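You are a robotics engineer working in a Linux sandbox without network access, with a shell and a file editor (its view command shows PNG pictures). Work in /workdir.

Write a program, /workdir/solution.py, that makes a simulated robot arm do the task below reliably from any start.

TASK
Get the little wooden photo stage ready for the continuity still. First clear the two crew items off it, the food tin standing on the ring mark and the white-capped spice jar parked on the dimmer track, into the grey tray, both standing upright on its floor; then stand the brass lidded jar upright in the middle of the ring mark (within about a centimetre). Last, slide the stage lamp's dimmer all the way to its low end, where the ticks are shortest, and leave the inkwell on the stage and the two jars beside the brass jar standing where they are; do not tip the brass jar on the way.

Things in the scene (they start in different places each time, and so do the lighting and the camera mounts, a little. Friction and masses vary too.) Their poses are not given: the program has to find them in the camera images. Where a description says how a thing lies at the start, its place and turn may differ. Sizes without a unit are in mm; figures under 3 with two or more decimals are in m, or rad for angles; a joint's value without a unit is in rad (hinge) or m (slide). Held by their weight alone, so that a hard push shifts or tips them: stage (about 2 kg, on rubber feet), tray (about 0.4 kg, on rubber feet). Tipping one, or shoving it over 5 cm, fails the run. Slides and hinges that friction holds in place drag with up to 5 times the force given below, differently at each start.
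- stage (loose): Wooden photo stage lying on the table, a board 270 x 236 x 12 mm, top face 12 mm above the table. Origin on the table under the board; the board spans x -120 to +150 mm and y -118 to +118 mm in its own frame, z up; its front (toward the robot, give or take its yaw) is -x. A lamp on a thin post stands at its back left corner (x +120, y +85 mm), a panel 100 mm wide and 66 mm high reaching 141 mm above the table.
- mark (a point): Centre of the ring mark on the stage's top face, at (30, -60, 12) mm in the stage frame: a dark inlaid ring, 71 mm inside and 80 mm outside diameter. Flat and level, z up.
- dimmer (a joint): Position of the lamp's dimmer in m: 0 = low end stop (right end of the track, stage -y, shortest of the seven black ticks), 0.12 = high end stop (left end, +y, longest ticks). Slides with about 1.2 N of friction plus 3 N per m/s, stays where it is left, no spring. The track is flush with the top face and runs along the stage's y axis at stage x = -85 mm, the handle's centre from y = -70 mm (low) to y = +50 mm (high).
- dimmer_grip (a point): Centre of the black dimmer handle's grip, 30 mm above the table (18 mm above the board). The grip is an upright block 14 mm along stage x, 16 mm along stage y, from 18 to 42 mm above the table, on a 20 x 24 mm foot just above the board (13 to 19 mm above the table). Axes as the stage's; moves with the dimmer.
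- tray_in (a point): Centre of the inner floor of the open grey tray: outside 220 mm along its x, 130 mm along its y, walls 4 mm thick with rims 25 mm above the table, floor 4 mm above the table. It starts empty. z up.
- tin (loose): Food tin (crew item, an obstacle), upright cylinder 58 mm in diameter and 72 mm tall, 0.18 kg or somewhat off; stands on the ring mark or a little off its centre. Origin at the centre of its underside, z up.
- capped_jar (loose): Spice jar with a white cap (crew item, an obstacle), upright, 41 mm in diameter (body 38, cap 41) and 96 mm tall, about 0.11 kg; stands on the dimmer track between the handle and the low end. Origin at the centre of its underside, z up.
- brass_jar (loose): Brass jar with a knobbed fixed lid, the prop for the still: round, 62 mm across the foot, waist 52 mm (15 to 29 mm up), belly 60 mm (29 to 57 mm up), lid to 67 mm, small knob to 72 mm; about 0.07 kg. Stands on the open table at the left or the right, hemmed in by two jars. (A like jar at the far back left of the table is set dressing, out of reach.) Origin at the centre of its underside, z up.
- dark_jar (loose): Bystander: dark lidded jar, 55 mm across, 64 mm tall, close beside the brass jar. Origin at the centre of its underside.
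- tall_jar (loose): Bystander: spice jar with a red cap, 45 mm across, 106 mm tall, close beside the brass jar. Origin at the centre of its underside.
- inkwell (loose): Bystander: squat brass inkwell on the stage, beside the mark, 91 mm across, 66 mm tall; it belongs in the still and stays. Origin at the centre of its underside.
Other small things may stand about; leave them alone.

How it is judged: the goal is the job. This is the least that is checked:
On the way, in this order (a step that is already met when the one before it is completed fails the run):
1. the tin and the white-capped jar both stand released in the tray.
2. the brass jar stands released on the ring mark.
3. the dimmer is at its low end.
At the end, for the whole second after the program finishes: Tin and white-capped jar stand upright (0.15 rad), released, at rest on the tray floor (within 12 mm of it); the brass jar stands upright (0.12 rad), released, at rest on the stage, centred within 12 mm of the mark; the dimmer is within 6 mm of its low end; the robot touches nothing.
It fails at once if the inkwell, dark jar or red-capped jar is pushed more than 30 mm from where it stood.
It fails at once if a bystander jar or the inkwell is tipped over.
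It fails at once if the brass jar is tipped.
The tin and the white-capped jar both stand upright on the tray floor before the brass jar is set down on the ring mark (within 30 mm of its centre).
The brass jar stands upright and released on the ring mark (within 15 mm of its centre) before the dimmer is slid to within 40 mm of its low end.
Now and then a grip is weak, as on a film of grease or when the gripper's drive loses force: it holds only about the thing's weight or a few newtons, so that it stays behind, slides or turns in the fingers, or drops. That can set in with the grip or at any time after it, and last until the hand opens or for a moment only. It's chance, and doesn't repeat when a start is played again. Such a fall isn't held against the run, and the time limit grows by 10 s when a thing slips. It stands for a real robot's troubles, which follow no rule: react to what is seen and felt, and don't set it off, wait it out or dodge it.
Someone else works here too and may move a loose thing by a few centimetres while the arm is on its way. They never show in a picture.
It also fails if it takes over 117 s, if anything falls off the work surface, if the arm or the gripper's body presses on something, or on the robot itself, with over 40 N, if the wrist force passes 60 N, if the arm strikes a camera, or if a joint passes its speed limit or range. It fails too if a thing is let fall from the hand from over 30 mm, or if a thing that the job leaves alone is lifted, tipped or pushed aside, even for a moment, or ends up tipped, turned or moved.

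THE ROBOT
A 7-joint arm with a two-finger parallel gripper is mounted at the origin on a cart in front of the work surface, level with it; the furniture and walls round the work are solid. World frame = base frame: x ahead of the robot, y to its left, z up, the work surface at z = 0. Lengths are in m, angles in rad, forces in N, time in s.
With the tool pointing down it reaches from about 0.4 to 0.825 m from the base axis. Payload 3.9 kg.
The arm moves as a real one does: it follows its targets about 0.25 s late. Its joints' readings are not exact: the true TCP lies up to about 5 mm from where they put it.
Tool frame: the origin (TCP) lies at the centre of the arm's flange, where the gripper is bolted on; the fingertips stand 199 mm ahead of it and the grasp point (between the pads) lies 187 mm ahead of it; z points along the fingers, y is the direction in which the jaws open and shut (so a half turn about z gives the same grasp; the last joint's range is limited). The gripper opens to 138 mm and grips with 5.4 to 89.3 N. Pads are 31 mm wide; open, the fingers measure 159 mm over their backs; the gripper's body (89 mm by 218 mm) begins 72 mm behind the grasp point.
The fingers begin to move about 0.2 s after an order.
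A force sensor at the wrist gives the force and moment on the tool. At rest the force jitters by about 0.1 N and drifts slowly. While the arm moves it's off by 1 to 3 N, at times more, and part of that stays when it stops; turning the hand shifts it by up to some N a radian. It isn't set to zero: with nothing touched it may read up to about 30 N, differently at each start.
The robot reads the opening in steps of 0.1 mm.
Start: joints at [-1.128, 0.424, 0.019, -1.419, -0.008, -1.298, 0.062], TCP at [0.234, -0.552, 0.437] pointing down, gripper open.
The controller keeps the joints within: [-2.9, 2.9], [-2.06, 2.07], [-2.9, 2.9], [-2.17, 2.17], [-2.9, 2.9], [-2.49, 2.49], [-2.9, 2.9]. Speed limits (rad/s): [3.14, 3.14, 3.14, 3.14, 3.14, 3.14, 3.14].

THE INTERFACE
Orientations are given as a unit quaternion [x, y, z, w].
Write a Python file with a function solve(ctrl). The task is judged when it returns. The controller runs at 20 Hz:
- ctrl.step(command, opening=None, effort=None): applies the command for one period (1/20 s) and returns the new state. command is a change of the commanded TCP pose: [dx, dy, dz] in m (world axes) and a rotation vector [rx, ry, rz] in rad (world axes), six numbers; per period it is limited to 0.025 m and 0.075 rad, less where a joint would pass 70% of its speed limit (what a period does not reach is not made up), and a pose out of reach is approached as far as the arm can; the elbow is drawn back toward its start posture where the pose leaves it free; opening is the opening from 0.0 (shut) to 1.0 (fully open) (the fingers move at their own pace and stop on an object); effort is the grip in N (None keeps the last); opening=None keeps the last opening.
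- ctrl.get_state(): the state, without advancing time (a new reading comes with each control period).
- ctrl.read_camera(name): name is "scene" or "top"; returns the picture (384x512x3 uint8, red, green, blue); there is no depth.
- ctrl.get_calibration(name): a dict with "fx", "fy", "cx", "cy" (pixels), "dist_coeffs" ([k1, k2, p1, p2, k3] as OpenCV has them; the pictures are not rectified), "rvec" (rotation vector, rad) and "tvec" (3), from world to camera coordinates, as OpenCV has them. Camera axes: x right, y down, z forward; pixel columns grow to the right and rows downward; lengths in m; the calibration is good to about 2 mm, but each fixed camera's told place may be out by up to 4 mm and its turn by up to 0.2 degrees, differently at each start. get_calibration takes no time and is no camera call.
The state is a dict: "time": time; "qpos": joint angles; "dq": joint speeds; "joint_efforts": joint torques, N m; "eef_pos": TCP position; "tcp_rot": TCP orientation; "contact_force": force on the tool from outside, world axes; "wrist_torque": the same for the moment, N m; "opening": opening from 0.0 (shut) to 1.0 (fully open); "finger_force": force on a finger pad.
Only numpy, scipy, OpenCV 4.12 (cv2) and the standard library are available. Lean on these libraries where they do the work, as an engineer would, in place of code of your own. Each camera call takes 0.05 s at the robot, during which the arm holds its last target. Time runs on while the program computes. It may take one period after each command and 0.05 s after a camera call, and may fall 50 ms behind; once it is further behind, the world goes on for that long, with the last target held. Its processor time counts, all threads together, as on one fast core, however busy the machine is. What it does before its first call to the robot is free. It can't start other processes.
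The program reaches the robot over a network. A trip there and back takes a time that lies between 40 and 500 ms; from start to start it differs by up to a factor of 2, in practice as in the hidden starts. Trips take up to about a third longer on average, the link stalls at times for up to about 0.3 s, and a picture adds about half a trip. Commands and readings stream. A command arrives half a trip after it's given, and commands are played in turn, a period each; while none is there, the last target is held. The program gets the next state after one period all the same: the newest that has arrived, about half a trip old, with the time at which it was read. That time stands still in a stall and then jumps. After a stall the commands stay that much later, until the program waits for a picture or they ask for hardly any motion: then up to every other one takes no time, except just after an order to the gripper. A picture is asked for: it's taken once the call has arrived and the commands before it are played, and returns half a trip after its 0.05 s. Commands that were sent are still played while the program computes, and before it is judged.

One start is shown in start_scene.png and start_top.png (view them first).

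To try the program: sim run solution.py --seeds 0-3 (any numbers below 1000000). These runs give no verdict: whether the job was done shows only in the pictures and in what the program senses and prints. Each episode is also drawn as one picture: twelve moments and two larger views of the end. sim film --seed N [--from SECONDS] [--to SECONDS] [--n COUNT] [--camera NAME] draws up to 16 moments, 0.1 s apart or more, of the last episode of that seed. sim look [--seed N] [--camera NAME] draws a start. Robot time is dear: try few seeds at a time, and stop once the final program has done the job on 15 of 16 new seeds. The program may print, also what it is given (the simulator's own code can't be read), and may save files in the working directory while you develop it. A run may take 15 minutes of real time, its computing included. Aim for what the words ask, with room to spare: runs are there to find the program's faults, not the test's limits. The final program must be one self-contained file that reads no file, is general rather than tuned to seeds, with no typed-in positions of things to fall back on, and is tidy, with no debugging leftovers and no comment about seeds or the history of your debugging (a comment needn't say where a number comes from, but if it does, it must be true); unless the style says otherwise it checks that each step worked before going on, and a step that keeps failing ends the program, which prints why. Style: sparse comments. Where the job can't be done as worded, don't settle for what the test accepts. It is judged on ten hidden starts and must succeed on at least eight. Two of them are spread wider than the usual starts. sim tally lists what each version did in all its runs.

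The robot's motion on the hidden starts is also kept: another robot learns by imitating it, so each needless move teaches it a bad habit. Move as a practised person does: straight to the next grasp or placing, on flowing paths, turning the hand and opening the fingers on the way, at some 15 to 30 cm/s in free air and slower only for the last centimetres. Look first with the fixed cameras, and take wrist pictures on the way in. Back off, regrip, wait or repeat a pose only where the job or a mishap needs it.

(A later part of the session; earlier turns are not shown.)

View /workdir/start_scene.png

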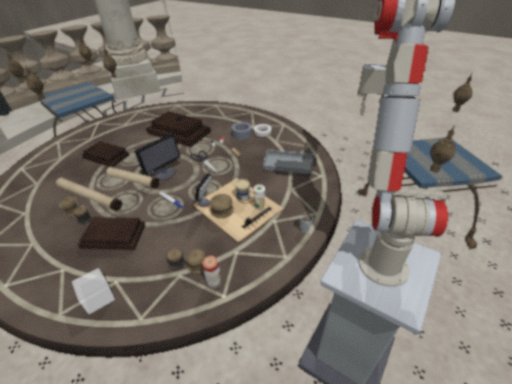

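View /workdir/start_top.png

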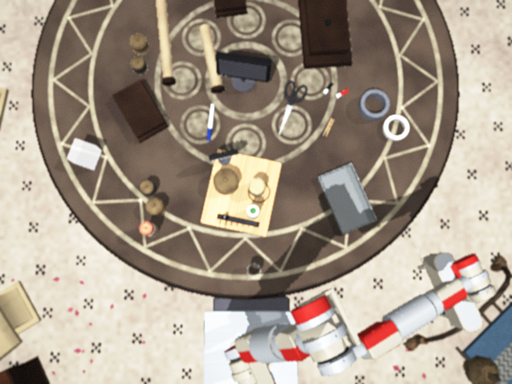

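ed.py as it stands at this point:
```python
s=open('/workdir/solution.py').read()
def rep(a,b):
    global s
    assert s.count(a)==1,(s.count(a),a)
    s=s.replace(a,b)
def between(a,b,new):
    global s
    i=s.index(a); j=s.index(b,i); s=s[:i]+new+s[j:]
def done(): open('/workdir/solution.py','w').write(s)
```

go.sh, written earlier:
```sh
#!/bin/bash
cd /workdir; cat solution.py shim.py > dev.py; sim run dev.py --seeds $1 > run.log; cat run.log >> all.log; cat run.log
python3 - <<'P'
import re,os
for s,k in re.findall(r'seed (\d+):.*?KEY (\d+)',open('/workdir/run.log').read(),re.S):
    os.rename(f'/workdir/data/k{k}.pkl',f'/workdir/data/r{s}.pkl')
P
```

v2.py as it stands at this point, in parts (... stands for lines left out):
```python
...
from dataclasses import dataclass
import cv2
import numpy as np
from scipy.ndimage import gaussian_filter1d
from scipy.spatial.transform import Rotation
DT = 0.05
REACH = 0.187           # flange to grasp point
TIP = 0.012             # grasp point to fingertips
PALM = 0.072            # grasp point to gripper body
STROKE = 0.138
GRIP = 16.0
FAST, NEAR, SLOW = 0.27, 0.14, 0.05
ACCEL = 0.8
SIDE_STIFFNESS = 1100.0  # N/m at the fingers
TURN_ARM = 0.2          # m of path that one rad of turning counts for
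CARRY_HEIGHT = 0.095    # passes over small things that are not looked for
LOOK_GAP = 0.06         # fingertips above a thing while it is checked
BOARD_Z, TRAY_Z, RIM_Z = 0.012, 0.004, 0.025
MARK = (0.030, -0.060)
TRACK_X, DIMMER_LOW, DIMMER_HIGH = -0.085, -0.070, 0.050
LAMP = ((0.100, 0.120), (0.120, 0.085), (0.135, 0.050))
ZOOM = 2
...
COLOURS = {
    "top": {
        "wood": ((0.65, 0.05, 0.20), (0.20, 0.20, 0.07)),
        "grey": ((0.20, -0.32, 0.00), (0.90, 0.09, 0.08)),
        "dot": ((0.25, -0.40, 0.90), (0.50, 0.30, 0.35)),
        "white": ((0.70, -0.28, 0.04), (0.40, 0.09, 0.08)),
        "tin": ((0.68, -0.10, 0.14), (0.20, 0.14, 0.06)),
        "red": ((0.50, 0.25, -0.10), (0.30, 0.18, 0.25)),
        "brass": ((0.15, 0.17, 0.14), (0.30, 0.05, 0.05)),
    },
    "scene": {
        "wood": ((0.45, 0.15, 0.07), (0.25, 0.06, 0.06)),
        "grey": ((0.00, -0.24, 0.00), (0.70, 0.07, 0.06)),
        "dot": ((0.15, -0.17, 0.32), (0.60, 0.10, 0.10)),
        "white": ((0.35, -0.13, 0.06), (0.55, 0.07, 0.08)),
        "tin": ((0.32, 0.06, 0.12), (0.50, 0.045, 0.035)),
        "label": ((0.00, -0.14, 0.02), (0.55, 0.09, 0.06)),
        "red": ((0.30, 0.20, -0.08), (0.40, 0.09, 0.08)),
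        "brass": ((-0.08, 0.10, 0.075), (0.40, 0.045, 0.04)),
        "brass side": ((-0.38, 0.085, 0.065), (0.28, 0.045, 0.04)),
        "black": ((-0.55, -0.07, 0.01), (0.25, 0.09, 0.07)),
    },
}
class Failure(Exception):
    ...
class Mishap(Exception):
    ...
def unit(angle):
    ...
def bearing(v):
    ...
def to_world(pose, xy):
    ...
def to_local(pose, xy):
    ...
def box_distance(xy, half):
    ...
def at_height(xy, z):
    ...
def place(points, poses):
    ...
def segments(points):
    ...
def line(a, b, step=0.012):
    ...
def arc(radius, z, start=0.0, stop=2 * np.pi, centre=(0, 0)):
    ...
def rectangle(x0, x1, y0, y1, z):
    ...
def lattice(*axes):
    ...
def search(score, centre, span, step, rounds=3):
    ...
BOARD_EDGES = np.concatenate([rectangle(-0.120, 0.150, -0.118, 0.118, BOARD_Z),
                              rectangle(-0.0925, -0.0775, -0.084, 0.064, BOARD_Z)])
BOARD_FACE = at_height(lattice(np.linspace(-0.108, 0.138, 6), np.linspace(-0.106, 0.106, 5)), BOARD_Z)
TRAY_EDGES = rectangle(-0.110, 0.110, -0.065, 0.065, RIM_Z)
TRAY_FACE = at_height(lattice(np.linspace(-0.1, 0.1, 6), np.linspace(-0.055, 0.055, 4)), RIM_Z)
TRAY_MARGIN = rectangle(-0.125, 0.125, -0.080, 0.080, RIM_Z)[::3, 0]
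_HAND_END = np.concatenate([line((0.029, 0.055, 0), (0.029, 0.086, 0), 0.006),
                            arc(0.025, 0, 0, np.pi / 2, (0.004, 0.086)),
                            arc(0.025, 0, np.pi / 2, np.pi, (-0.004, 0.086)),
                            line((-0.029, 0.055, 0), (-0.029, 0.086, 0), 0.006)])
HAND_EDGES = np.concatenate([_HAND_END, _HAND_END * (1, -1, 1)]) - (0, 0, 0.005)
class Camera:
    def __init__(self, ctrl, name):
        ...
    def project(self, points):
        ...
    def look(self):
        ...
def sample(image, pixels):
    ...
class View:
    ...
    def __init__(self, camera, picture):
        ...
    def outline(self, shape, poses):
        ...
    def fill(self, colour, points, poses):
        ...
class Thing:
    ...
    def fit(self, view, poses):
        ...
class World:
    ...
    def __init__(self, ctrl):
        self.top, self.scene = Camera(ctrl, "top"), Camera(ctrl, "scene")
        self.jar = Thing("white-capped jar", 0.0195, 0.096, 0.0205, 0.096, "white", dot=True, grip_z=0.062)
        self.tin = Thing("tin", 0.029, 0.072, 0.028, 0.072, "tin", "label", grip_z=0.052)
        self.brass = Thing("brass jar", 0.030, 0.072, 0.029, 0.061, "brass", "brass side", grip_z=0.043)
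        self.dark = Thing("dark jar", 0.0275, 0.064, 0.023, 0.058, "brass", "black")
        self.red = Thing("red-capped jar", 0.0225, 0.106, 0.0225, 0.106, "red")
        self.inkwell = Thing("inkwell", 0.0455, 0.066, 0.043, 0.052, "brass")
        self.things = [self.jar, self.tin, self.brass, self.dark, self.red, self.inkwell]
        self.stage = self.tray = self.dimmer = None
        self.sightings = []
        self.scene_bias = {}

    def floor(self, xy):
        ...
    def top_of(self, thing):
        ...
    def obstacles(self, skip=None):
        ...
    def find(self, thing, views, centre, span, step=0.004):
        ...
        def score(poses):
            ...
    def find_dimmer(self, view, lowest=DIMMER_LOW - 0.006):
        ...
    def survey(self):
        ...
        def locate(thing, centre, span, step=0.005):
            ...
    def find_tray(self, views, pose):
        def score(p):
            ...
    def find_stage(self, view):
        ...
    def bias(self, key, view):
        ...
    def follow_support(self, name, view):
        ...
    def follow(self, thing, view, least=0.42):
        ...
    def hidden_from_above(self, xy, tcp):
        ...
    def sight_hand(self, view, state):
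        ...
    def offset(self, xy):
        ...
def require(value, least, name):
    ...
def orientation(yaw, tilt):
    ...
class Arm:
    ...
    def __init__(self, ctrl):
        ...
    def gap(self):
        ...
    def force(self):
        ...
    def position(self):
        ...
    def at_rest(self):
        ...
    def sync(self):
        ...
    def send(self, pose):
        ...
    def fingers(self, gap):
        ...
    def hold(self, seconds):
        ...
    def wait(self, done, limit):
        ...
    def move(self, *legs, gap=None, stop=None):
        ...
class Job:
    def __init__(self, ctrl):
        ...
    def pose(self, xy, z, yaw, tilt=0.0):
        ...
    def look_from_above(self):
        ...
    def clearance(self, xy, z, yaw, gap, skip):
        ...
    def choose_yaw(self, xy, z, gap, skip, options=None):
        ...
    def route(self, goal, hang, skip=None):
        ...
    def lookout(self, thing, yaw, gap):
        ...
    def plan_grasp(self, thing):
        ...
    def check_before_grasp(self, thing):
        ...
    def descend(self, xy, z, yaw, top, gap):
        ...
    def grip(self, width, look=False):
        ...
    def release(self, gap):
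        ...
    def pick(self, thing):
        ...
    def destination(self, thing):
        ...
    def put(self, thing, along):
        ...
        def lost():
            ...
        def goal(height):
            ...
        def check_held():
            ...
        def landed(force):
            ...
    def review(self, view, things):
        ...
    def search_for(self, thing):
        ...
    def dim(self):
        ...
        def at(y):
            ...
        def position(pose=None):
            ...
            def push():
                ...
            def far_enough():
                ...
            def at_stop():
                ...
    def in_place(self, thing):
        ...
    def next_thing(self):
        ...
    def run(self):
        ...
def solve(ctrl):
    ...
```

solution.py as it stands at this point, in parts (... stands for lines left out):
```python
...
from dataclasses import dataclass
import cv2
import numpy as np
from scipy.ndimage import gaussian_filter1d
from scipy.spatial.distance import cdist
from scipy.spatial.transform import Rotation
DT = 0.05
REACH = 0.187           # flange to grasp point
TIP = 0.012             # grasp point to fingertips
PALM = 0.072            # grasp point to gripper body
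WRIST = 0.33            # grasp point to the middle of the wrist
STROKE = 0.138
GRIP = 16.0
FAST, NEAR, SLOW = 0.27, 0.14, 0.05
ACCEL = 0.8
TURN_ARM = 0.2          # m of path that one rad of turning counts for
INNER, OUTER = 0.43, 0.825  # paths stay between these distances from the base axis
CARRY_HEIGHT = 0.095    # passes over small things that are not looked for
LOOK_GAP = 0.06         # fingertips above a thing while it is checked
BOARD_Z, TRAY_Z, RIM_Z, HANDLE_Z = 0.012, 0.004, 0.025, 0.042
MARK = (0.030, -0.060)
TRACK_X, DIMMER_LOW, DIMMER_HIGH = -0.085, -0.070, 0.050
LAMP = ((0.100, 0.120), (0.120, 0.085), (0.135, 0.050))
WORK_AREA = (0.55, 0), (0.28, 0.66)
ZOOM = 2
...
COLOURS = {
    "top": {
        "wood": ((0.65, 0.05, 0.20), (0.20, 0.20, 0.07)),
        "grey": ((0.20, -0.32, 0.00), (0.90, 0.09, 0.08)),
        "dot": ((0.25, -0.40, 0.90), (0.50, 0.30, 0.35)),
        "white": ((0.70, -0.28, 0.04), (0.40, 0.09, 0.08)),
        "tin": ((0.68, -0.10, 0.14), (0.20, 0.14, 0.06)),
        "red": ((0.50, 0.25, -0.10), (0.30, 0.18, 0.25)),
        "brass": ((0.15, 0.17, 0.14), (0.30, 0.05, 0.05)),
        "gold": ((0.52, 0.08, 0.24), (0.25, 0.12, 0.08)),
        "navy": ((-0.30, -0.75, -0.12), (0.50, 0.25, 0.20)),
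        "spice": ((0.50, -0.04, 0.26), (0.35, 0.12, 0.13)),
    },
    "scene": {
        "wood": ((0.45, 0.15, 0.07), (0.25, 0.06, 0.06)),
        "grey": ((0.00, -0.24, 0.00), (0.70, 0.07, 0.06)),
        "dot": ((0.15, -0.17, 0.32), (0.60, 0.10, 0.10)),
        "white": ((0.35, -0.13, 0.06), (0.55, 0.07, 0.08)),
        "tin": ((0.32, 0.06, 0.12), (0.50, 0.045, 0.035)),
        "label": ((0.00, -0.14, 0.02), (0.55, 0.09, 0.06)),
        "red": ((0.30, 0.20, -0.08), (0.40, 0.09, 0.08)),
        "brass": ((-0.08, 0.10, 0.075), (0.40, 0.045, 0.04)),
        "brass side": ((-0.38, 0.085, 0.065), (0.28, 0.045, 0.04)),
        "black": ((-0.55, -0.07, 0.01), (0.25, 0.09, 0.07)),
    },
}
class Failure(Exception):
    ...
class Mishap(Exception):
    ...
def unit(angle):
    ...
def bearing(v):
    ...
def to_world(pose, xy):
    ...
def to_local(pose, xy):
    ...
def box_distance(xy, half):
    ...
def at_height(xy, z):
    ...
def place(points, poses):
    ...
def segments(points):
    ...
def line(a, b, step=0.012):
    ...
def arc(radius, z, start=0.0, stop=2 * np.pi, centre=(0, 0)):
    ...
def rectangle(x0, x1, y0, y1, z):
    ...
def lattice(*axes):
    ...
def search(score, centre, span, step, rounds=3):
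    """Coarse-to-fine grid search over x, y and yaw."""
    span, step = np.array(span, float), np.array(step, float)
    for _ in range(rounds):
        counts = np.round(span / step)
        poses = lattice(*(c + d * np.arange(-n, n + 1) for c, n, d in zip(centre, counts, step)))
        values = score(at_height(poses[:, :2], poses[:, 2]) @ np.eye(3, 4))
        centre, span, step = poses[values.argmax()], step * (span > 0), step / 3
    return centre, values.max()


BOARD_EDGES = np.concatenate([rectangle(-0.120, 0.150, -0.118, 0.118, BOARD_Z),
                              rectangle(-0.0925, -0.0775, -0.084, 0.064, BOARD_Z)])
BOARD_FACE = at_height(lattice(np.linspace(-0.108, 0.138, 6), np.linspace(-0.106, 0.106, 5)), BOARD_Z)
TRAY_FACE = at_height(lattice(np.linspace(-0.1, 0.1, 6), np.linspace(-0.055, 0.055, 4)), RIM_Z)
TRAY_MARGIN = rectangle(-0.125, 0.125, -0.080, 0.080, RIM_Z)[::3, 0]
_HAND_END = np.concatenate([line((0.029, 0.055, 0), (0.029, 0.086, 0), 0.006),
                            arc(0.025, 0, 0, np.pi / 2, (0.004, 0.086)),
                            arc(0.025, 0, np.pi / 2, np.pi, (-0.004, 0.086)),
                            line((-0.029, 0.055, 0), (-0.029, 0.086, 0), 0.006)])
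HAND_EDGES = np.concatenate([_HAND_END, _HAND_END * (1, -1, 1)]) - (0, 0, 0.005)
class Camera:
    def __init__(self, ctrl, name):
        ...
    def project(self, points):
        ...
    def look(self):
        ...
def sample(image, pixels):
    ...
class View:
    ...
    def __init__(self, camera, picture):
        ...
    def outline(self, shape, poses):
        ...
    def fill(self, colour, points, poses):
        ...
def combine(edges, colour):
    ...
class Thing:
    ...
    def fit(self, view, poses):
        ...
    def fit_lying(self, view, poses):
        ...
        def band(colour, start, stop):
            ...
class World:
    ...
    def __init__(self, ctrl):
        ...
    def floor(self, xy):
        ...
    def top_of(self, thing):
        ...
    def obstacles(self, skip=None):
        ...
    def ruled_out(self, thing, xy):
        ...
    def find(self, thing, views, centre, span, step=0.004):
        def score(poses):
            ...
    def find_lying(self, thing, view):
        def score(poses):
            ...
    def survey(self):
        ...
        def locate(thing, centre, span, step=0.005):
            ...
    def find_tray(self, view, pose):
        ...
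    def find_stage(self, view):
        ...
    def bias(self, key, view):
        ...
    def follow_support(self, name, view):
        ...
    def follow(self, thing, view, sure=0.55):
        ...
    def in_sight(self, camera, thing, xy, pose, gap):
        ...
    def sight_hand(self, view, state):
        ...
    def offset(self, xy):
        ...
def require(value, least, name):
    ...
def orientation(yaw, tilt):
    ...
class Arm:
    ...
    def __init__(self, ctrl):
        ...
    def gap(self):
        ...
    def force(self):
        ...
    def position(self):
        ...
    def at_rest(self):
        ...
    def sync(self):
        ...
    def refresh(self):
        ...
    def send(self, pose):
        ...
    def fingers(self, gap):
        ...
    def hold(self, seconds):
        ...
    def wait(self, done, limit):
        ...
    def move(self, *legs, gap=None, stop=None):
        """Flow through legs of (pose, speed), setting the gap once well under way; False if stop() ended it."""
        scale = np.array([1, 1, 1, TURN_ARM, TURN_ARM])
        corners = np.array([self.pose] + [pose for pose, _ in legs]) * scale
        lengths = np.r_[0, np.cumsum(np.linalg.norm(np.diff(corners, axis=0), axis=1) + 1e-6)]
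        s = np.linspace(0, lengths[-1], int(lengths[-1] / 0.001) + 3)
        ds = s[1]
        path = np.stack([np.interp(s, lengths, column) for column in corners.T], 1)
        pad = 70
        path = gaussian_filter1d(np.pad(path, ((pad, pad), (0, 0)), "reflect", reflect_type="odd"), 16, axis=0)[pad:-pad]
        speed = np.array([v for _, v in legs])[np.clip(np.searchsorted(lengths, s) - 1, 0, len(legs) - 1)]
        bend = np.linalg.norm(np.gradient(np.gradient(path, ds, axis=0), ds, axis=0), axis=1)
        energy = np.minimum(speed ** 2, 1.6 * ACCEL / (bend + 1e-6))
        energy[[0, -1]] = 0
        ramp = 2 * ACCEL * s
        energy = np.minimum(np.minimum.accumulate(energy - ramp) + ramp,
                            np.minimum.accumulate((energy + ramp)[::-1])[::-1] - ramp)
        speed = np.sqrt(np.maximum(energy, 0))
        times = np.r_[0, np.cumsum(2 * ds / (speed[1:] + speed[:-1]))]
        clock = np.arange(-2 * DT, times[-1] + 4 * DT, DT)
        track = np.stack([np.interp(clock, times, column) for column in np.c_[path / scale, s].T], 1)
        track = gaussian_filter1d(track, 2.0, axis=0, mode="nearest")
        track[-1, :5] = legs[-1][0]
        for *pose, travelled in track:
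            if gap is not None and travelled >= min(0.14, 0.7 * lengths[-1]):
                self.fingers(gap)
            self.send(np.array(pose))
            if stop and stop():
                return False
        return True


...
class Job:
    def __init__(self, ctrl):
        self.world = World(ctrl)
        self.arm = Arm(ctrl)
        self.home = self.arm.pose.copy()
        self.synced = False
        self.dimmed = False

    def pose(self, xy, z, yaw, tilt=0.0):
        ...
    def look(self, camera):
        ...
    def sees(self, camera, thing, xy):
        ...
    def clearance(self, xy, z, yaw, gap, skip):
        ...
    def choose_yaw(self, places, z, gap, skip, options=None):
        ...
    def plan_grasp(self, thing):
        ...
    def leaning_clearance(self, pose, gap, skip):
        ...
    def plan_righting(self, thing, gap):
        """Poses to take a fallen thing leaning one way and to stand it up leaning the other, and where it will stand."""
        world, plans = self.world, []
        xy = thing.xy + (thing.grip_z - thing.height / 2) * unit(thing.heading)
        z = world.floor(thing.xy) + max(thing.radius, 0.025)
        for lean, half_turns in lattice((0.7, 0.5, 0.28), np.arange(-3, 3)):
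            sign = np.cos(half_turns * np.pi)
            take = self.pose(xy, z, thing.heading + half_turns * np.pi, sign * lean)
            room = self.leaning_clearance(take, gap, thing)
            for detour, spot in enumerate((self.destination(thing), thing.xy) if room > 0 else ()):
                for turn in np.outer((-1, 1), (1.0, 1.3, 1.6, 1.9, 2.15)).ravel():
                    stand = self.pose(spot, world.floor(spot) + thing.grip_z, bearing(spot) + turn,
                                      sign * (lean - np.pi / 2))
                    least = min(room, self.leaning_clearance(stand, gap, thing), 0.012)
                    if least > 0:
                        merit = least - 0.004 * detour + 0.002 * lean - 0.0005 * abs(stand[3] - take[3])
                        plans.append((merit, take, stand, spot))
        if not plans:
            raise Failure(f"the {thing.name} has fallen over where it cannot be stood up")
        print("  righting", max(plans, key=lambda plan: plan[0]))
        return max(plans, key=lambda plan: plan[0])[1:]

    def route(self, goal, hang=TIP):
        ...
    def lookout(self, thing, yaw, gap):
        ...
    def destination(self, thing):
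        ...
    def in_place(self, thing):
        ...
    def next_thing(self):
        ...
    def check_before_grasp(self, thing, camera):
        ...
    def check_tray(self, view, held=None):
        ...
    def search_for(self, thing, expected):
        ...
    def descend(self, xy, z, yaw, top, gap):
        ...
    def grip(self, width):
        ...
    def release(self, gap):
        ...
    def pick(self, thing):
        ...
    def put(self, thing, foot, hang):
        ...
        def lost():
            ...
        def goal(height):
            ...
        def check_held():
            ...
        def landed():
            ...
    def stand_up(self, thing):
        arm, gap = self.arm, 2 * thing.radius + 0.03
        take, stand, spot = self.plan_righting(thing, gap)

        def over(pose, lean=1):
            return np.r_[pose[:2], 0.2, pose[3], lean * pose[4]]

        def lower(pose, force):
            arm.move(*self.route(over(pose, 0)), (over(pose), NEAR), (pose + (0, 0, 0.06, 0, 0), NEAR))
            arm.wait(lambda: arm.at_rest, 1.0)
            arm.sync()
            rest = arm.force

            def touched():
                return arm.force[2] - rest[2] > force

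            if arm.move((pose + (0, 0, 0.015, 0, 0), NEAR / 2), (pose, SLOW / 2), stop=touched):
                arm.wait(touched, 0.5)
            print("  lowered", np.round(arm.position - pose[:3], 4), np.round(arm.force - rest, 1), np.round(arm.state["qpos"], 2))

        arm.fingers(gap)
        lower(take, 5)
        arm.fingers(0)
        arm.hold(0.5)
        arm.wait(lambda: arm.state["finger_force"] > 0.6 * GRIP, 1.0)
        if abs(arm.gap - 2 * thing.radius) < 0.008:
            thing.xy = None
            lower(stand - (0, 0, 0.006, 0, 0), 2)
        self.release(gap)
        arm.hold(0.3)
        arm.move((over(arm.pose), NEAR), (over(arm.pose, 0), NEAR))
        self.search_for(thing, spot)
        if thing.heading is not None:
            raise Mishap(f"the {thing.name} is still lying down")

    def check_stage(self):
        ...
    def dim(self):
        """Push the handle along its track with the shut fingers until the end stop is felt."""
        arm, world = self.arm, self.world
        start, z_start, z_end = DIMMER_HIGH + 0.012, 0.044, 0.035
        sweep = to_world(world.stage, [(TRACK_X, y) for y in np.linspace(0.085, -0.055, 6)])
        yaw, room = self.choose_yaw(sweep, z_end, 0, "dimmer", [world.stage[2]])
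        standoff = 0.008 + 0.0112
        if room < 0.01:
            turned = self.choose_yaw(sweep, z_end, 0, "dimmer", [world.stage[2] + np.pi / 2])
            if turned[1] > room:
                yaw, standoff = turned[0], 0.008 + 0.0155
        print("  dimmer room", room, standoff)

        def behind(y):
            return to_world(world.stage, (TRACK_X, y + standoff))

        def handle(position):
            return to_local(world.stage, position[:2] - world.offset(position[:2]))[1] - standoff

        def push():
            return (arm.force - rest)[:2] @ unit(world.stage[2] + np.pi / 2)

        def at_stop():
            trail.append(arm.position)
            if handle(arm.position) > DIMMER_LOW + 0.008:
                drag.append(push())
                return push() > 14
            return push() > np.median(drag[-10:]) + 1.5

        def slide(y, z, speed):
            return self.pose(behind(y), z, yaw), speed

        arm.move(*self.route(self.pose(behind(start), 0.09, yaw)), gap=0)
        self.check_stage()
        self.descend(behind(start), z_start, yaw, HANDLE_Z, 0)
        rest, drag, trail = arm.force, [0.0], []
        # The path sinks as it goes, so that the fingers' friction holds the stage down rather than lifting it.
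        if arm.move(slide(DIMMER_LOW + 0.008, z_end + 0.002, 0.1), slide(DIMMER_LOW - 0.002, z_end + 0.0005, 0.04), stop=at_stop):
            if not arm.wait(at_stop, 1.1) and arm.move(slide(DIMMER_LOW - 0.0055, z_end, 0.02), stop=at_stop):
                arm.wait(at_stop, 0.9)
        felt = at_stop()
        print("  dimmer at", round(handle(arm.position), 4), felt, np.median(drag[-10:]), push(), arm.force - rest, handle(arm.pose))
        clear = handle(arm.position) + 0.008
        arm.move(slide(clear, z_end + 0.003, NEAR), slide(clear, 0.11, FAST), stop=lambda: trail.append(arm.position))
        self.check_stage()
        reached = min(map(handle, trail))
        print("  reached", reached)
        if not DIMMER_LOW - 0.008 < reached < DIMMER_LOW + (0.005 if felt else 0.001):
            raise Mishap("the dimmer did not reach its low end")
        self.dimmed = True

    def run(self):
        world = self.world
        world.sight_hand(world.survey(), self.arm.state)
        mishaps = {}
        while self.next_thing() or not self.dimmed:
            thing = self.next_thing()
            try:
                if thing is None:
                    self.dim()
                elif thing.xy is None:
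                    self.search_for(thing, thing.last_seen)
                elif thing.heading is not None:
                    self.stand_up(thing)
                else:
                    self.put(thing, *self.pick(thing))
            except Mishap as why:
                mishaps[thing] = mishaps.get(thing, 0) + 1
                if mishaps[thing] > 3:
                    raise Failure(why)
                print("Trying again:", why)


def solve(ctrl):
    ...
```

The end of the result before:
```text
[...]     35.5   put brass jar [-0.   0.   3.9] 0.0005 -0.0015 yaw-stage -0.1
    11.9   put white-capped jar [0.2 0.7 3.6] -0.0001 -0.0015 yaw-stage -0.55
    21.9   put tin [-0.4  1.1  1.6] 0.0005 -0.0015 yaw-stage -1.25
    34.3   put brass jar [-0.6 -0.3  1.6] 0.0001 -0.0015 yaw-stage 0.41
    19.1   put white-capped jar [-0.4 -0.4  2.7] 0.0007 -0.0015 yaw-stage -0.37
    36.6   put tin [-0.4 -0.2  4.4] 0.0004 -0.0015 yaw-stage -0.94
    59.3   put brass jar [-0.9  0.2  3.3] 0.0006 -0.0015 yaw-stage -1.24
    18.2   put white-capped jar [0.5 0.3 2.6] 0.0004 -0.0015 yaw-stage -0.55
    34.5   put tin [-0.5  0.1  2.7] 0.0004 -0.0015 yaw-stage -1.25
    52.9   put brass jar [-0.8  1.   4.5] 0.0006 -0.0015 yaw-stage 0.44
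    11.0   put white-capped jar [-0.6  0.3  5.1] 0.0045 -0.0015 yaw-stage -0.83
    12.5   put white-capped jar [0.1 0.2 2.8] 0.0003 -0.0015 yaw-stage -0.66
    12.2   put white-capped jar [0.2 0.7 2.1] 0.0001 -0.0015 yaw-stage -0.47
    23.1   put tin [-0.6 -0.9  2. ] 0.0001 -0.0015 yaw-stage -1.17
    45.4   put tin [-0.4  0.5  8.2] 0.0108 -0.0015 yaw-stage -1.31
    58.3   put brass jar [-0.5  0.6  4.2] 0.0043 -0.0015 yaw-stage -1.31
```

```bash
cd /workdir && python3 - <<'EOF'
from ed import *
rep('''        arm.move((over(arm.pose), NEAR), (over(arm.pose, 0), NEAR))
''','''        arm.move((over(arm.pose), NEAR), (over(arm.pose, 0), NEAR))
        self.synced = False
''')
done()
EOF
sed -i 's/^FAULTS=.*/FAULTS=(2,)/' shim.py; ./go.sh 0,5 | grep -v "found\|support\|clearance\|hand \|foot\|track "; sed -i 's/^FAULTS=.*/FAULTS=(3,)/' shim.py; ./go.sh 6 | grep -v "found\|support\|clearance\|hand \|foot\|track "
```

```text
seed 0: ran (29.28 s, 1.32 s of it while the program computed)
  peaks (forces smoothed over 0.04 s; joint_speed as a share of its limit): {'wrist_N': 4.46, 'joint_speed': 0.25}
  printed:
    KEY 61935
    6.9   gripped 0.0396 20.2
    11.1   put white-capped jar [-0.5  0.   1.7] -0.0003 -0.0015 yaw-stage -0.83
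    16.3   gripped 0.0572 16.0
    17.9 INJECT 2
    19.4   searching for tin [0.432 0.285]
    21.0     scene [0.405 0.247] 0.17429756
    24.6     both [0.555 0.051] 0.4539179
    25.0     top [0.554 0.051] 0.90787846 False lying [0.42666667 0.31033333 1.95759571] 1.0358117
    25.0 Trying again: the tin slipped out of the fingers
    25.0 STOPPED the tin has fallen over where it cannot be stood up
    25.0 END
    27.6 CHECK stage [ 0.   0.  -5.6]
    27.6 CHECK white-capped jar [45.9 -0.5] 1.2
    27.6 CHECK tin [-45.3   1.3] 0.52
    27.6 CHECK brass jar [  -6.8 -353.2] 0.32
seed 5: ran (62.65 s, 1.61 s of it while the program computed)
  peaks (forces smoothed over 0.04 s; joint_speed as a share of its limit): {'wrist_N': 7.88, 'joint_speed': 0.26}
  printed:
    KEY 48168
    7.4   gripped 0.0396 16.0
    12.4   put white-capped jar [-0.   0.   1.3] 0.0004 -0.0015 yaw-stage -0.66
    18.5   gripped 0.0572 16.0
    20.2 INJECT 2
    21.6   searching for tin [ 0.481 -0.448]
    23.3     scene [ 0.514 -0.451] 0.18864755
    27.3     both [ 0.563 -0.291] 0.8420354
    27.8     top [ 0.564 -0.291] 1.2260283 True lying [0.64166667 0.083      1.31733027] 0.44807518
    27.8 Trying again: the tin slipped out of the fingers
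    32.4   gripped 0.0572 16.0
    36.6   put tin [-0.4  0.2  4.5] 0.0008 -0.0015 yaw-stage -1.54
    44.2   gripped 0.0555 15.9
    49.5   put brass jar [-1.3 -0.2  2.2] 0.0005 -0.0015 yaw-stage -0.23
    50.0   dimmer room 0.05349999999999995 0.019200000000000002
    52.5   brass off [-3.2  6.2]
    56.4   dimmer at -0.071 True 3.1658065223453002 5.294420344130777 [2.69446157 4.93657633 0.77191373] -0.07201278282529128
    58.1   brass off [-3.2  6.2]
    58.1   reached -0.07168250098825593
    58.1 END
    60.8 CHECK stage [0. 0. 0.]
    60.8 CHECK white-capped jar [48.9  0.5] 1.33
    60.8 CHECK tin [-47.5   0.8] 1.07
    60.8 CHECK brass jar [-3.1  5.4] 1.29
seed 0 drawn, picture: /workdir/pics/film_59_0.png
seed 5 drawn, picture: /workdir/pics/film_59_5.png
2 run
seed 6: ran (66.14 s, 1.83 s of it while the program computed)
  peaks (forces smoothed over 0.04 s; joint_speed as a share of its limit): {'wrist_N': 9.09, 'joint_speed': 0.32}
  printed:
    KEY 18624
    7.5   gripped 0.0399 16.0
    12.2   put white-capped jar [0.2 0.7 2.2] 0.0001 -0.0015 yaw-stage -0.47
    18.2   gripped 0.0572 16.0
    23.2   put tin [-1.1 -0.2  2.6] 0.001 -0.0015 yaw-stage -1.17
    29.8   gripped 0.0558 15.8
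    30.8   searching for brass jar [0.459 0.339]
    31.8     scene [0.458 0.342] 0.7866236
    31.8 Trying again: the brass jar slipped out of the fingers
    35.2   gripped 0.0558 15.8
    36.9 INJECT 3
    38.7   searching for brass jar [0.67  0.034]
    40.4     scene [0.643 0.079] 0.4106135
    44.5     both [0.613 0.127] 1.0850344
    44.5     top [0.613 0.127] 1.3257675 True lying [0.61166667 0.12666667 3.5818581 ] 1.119586
    44.5 Trying again: the brass jar slipped out of the fingers
    50.1   gripped 0.0566 15.9
    53.9   put brass jar [-0.6  0.6  2.1] 0.0 -0.0015 yaw-stage 0.22
    54.4   dimmer room 0.05349999999999999 0.019200000000000002
    56.8   brass off [2.1 1.5]
    60.0   dimmer at -0.0684 True 3.9738135310687577 6.0294022811593555 [1.0669695  5.96064934 4.75905073] -0.0719931445251041
    61.6   brass off [2.1 1.5]
    61.6   reached -0.06957980947545853
    61.6 END
    64.3 CHECK stage [0. 0. 0.]
    64.3 CHECK white-capped jar [46.6 -0.1] 1.27
    64.3 CHECK tin [-48.1   2.8] 1.24
    64.3 CHECK brass jar [1.5 0.9] 1.36
seed 6 drawn, picture: /workdir/pics/film_60_6.png
1 run
```

```bash
cd /workdir && grep -A75 "KEY 48168" all.log | tail -60; cat hv.py; python3 - <<'EOF'
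import pickle,cv2
d=pickle.load(open('data/r0.pkl','rb'))
p=[x for x in d['pics'] if x[0]=='top'][-2][1]
cv2.imwrite('pics/z.png',cv2.resize(p[...,::-1],None,fx=2.5,fy=2.5,interpolation=cv2.INTER_CUBIC))
EOF
```

View /workdir/pics/z.png

```text
    7.4   hand [2.7 6.4] 0.33
    7.4   gripped 0.0396 16.0
    7.4   support tray [0.  0.8 0. ] 0.86
    7.4   foot [-0.90225925  0.574586  ]
    11.0   support tray [ 0.  -0.8  8.3] 0.45
    12.4   put white-capped jar [-0.   0.   1.3] 0.0004 -0.0015 yaw-stage -0.66
    12.9   clearance [ 0.028  0.064 -1.693  0.094]
    16.5   support stage [-1.1  0.6  0. ] 0.28
    16.5   track scene tin [ 1.3 -1.8] 1.05 1.05
    16.5   track scene inkwell [-3.6 -4.9] 1.14 1.14
    16.5   clearance [ 0.028  0.064 -1.693  0.094]
    18.4   hand [0.2 4.2] 0.22
    18.5   gripped 0.0572 16.0
    18.5   support tray [0. 0. 0.] 0.87
    18.5   track top white-capped jar [ 1.3 -0.9] 1.29 1.29
    18.5   foot [ 0.75071812 -1.34381487]
    20.2 INJECT 2
    21.6   searching for tin [ 0.481 -0.448]
    23.3     scene [ 0.514 -0.451] 0.18864755
    27.3     both [ 0.563 -0.291] 0.8420354
    27.8     top [ 0.564 -0.291] 1.2260283 True lying [0.64166667 0.083      1.31733027] 0.44807518
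    27.8 Trying again: the tin slipped out of the fingers
    27.8   clearance [ 0.167  0.052 -1.693  0.094]
    30.4   track scene tin [ 1.3 -4. ] 0.99 0.99
    30.4   clearance [ 0.167  0.052 -1.693  0.094]
    32.3   hand [2.4 4.4] 0.32
    32.4   gripped 0.0572 16.0
    32.4   track top white-capped jar [ 0.  -0.4] 1.32 1.33
    32.4   foot [ 0.22618316 -1.37192788]
    35.2   support tray [-2.3  0.8 -8.3] 0.41
    36.6   put tin [-0.4  0.2  4.5] 0.0008 -0.0015 yaw-stage -1.54
    37.1   clearance [ 0.023  0.043 -0.82   0.095]
    42.1   track scene brass jar [-3.1 -2.7] 0.76 0.76
    42.1   track scene dark jar [-0.9 -1.3] 0.94 0.94
    42.1   clearance [ 0.023  0.043 -0.82   0.095]
    44.1   hand [-1.8  4.9] 0.47
    44.2   gripped 0.0555 15.9
    44.2   support tray [ 0.  -0.8  0. ] 0.88
    44.2   track top white-capped jar [0.  0.9] 1.34 1.34
    44.2   track top tin [-1.3  3.1] 1.07 1.07
    44.2   foot [-0.48383402 -0.72497588]
    48.1   support stage [-0.6 -0.  11.1] 0.26
    49.5   put brass jar [-1.3 -0.2  2.2] 0.0005 -0.0015 yaw-stage -0.23
    50.0   dimmer room 0.05349999999999995 0.019200000000000002
    52.4   support stage [-0.6 -0.6  0. ] 0.33
    52.4   support tray [0. 0. 0.] 0.86
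    52.4   track top white-capped jar [0.4 0.4] 1.3 1.3
    52.4   track top tin [0.4 0.4] 0.99 0.99
    52.5   track top brass jar [-2.2  6.7] 1.23 1.23
    52.5   brass off [-3.2  6.2]
    56.4   dimmer at -0.071 True 3.1658065223453002 5.294420344130777 [2.69446157 4.93657633 0.77191373] -0.07201278282529128
    58.1   support stage [0.6 0.6 0. ] 0.23
    58.1   support tray [0.  0.8 0. ] 0.86
    58.1   track top white-capped jar [-0.4 -0.9] 1.3 1.3
    58.1   track top tin [-0.4 -0.9] 0.98 0.98
    58.1   brass off [-3.2  6.2]
    58.1   reached -0.07168250098825593
    58.1 END
    60.8 CHECK stage [0. 0. 0.]
    60.8 CHECK white-capped jar [48.9  0.5] 1.33
import solution as S, util, numpy as np, cv2, pickle, sys
S.print=lambda *a:0
class C:
    def __init__(s,d): s.d=d
    def get_calibration(s,n): return s.d['cal'][n]
    def read_camera(s,n): return next(p for m,p,_,_ in s.d['pics'] if m==n)
def episodes(seeds):
    for sd in seeds:
        d=pickle.load(open(f'data/r{sd}.pkl','rb')); w=S.World(C(d)); w.survey()
        yield sd,d,w,[p for p in d['pics'] if p[0]=='scene'],[p for p in d['pics'] if p[0]=='top']
if __name__=='__main__':
  for sd,d,w,sc,tp in episodes(range(6)):
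    out=[]
    for t,i in((w.jar,1),(w.tin,3),(w.brass,5)):
        v=S.View(w.scene,sc[i][1]); xy=t.xy+w.scene_bias[t]; pose=[[*xy,S.bearing(xy-w.scene.pos[:2]),w.floor(xy)]]
        def col(P): return (np.median(S.sample(v.colour,w.scene.project(S.place(P,pose)))[0],0)-w.scene.table_colour).round(2).tolist()
        print(sd,t.name,'lid',np.round(col(S.arc(.75*t.lid_radius,t.lid_z)[:,0]),2),'ctr',np.round(col(S.arc(.004,t.lid_z)[:,0]),2),'side',np.round(col(np.concatenate([S.arc(t.radius,h*t.lid_z,2.4,3.9)[:,0] for h in(.25,.5,.72)])),2))
    for i in(0,2,4):
        v=S.View(w.top,tp[[0,3,4][i//2]][1]); print('   tray',(w.find_tray([v],w.tray)[0]*1e3).round(),end='')
    print()
```

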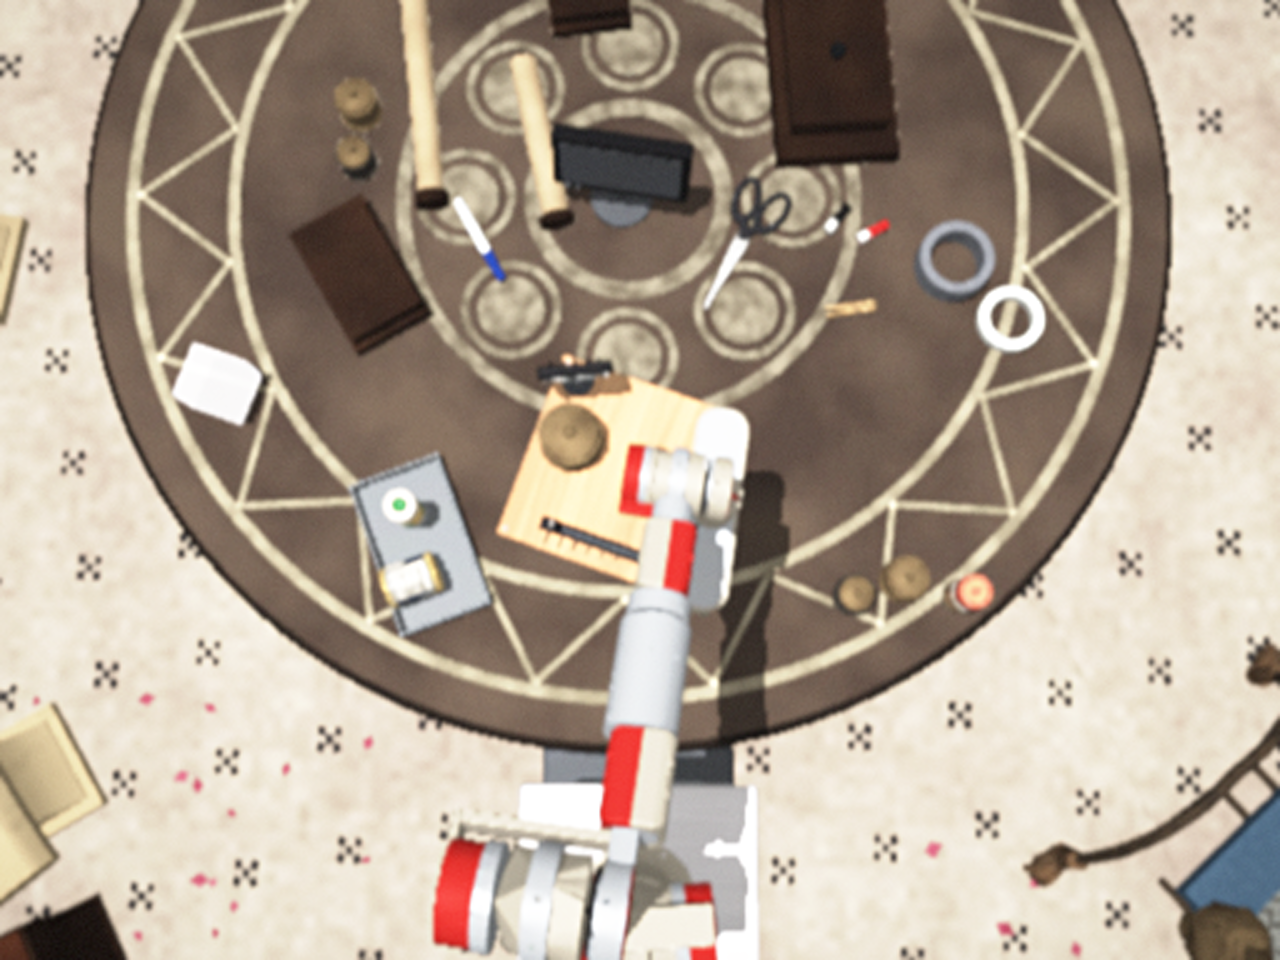

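```bash
cd /workdir && python3 - <<'EOF'
from ed import *
rep('''        xy = thing.xy + (thing.grip_z - thing.height / 2) * unit(thing.heading)
''','')
rep('''        for lean, half_turns in lattice((0.7, 0.5, 0.28), np.arange(-3, 3)):
            sign = np.cos(half_turns * np.pi)
''','''        for lean, past_middle, half_turns in lattice((0.7, 0.5, 0.28), (0.012, -0.004), np.arange(-3, 3)):
            sign, xy = np.cos(half_turns * np.pi), thing.xy + past_middle * unit(thing.heading)
''')
rep('''world.floor(spot) + thing.grip_z, bearing(spot) + turn,
                                      sign * (lean - np.pi / 2))''','''world.floor(spot) + thing.height / 2 + past_middle,
                                      bearing(spot) + turn, sign * (lean - np.pi / 2))''')
done()
EOF
cat > rt.py <<'EOF'
from hv import *
import time
for sd,d,w,sc,tp in episodes([0]):
    j=S.Job.__new__(S.Job); j.world=w
    w.jar.xy=S.to_world(w.tray,(.046,0)); w.tin.xy=np.array([0.42666667,0.31033333]); w.tin.heading=1.9576
    print(S.to_local(w.tray,w.tin.xy))
    t=time.time()
    try: print(j.plan_righting(w.tin,.088))
    except S.Failure as e: print(e)
    print(time.time()-t)
    rng=np.random.default_rng(0); ok=0
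    for i in range(40):
        f=rng.uniform(); w.tin.xy=w.stage[:2]*f+w.tray[:2]*(1-f)+rng.normal(size=2)*.04; w.tin.heading=rng.uniform(0,6.28)
        try: j.plan_righting(w.tin,.088); ok+=1
        except S.Failure: pass
    print(ok,(time.time()-t)/41)
EOF
python3 rt.py
```

```text
[-0.0449549   0.02537827]
(array([0.42213991, 0.32144676, 0.033     , 1.9576    , 0.7       ]), array([ 0.43084253,  0.28479764,  0.052     ,  1.88408658, -0.87079633]), array([0.43084253, 0.28479764]))
0.16167926788330078
28 0.04204262756719822
```

```bash
cd /workdir && sed -i 's/^FAULTS=.*/FAULTS=()/' shim.py && cp solution.py v5_debug.py && python3 - <<'EOF'
import re
import ed
ed.s=re.sub(r'^ *print\("  .*\n','',ed.s,flags=re.M)
from ed import rep,between,done
rep('''        path = gaussian_filter1d(np.pad(path, ((pad, pad), (0, 0)), "reflect", reflect_type="odd"), 16, axis=0)[pad:-pad]
''','''        path = np.pad(path, ((pad, pad), (0, 0)), "reflect", reflect_type="odd")
        path = gaussian_filter1d(path, 16, axis=0)[pad:-pad]
''')
rep('''        """Poses to take a fallen thing leaning one way and to stand it up leaning the other, and where it will stand."""''',
'''        """The hand leans one way to take a fallen thing and the other way to stand it up; both poses and the spot."""''')
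rep('''        def at_stop():
            trail.append(arm.position)
''','''        def record():
            trail.append(arm.position)

        def at_stop():
            record()
''')
rep('''stop=lambda: trail.append(arm.position))''','''stop=record)''')
rep('''        if arm.move(slide(DIMMER_LOW + 0.008, z_end + 0.002, 0.1), slide(DIMMER_LOW - 0.002, z_end + 0.0005, 0.04), stop=at_stop):
''','''        legs = slide(DIMMER_LOW + 0.008, z_end + 0.002, 0.1), slide(DIMMER_LOW - 0.002, z_end + 0.0005, 0.04)
        if arm.move(*legs, stop=at_stop):
''')
rep('''        self.dimmed = True
''','''        self.dimmer = reached - DIMMER_LOW
''')
rep('''        self.dimmed = False
''','''        self.dimmer = None
''')
rep('''or not self.dimmed:''','''or self.dimmer is None:''')
rep('''                print("Trying again:", why)
''','''                print("Trying again:", why)
        miss = np.linalg.norm(to_local(world.stage, world.brass.xy) - MARK)
        print(f"Done: brass jar {miss * 1e3:.0f} mm from the mark, dimmer {self.dimmer * 1e3:.0f} mm from its low end")
''')
rep('''        values = score(at_height(poses[:, :2], poses[:, 2]) @ np.eye(3, 4))''','''        values = score(np.c_[poses, np.zeros(len(poses))])''')
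done()
EOF
awk 'length>120{print FILENAME": "FNR": "length}' solution.py; grep -n "print" solution.py; python3 -m pyflakes solution.py 2>&1 | head; sim run solution.py --seeds 100-103
```

```text
solution.py: 595: 121
811:            print("The grip is weak: gripping again")
1004:                print("Trying again:", why)
1006:        print(f"Done: brass jar {miss * 1e3:.0f} mm from the mark, dimmer {self.dimmer * 1e3:.0f} mm from its low end")
1013:        print("Stopped:", why)
seed 100: ran (42.73 s, 0.59 s of it while the program computed)
  peaks (forces smoothed over 0.04 s; joint_speed as a share of its limit): {'wrist_N': 10.07, 'joint_speed': 0.23}
  printed:
    Done: brass jar 3 mm from the mark, dimmer -1 mm from its low end
seed 101: ran (47.93 s, 0.67 s of it while the program computed)
  peaks (forces smoothed over 0.04 s; joint_speed as a share of its limit): {'wrist_N': 12.98, 'joint_speed': 0.19}
  printed:
    Done: brass jar 0 mm from the mark, dimmer 0 mm from its low end
seed 102: ran (44.83 s, 0.78 s of it while the program computed)
  peaks (forces smoothed over 0.04 s; joint_speed as a share of its limit): {'wrist_N': 23.08, 'joint_speed': 0.27}; upsets: ['tray was moved 26 mm at 8.9 s']
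  printed:
    Done: brass jar 1 mm from the mark, dimmer -1 mm from its low end
seed 103: ran (53.42 s, 0.93 s of it while the program computed)
  peaks (forces smoothed over 0.04 s; joint_speed as a share of its limit): {'wrist_N': 12.15, 'joint_speed': 0.27}; upsets: ['tray was moved 18 mm at 2.7 s']
  printed:
    Trying again: the brass jar was not where it had been
    Done: brass jar 2 mm from the mark, dimmer -2 mm from its low end
seed 100 drawn, picture: /workdir/pics/film_64_100.png
seed 101 drawn, picture: /workdir/pics/film_64_101.png
seed 102 drawn, picture: /workdir/pics/film_64_102.png
seed 103 drawn, picture: /workdir/pics/film_64_103.png
4 run
```

View /workdir/pics/film_64_103.png

View /workdir/pics/film_64_102.png

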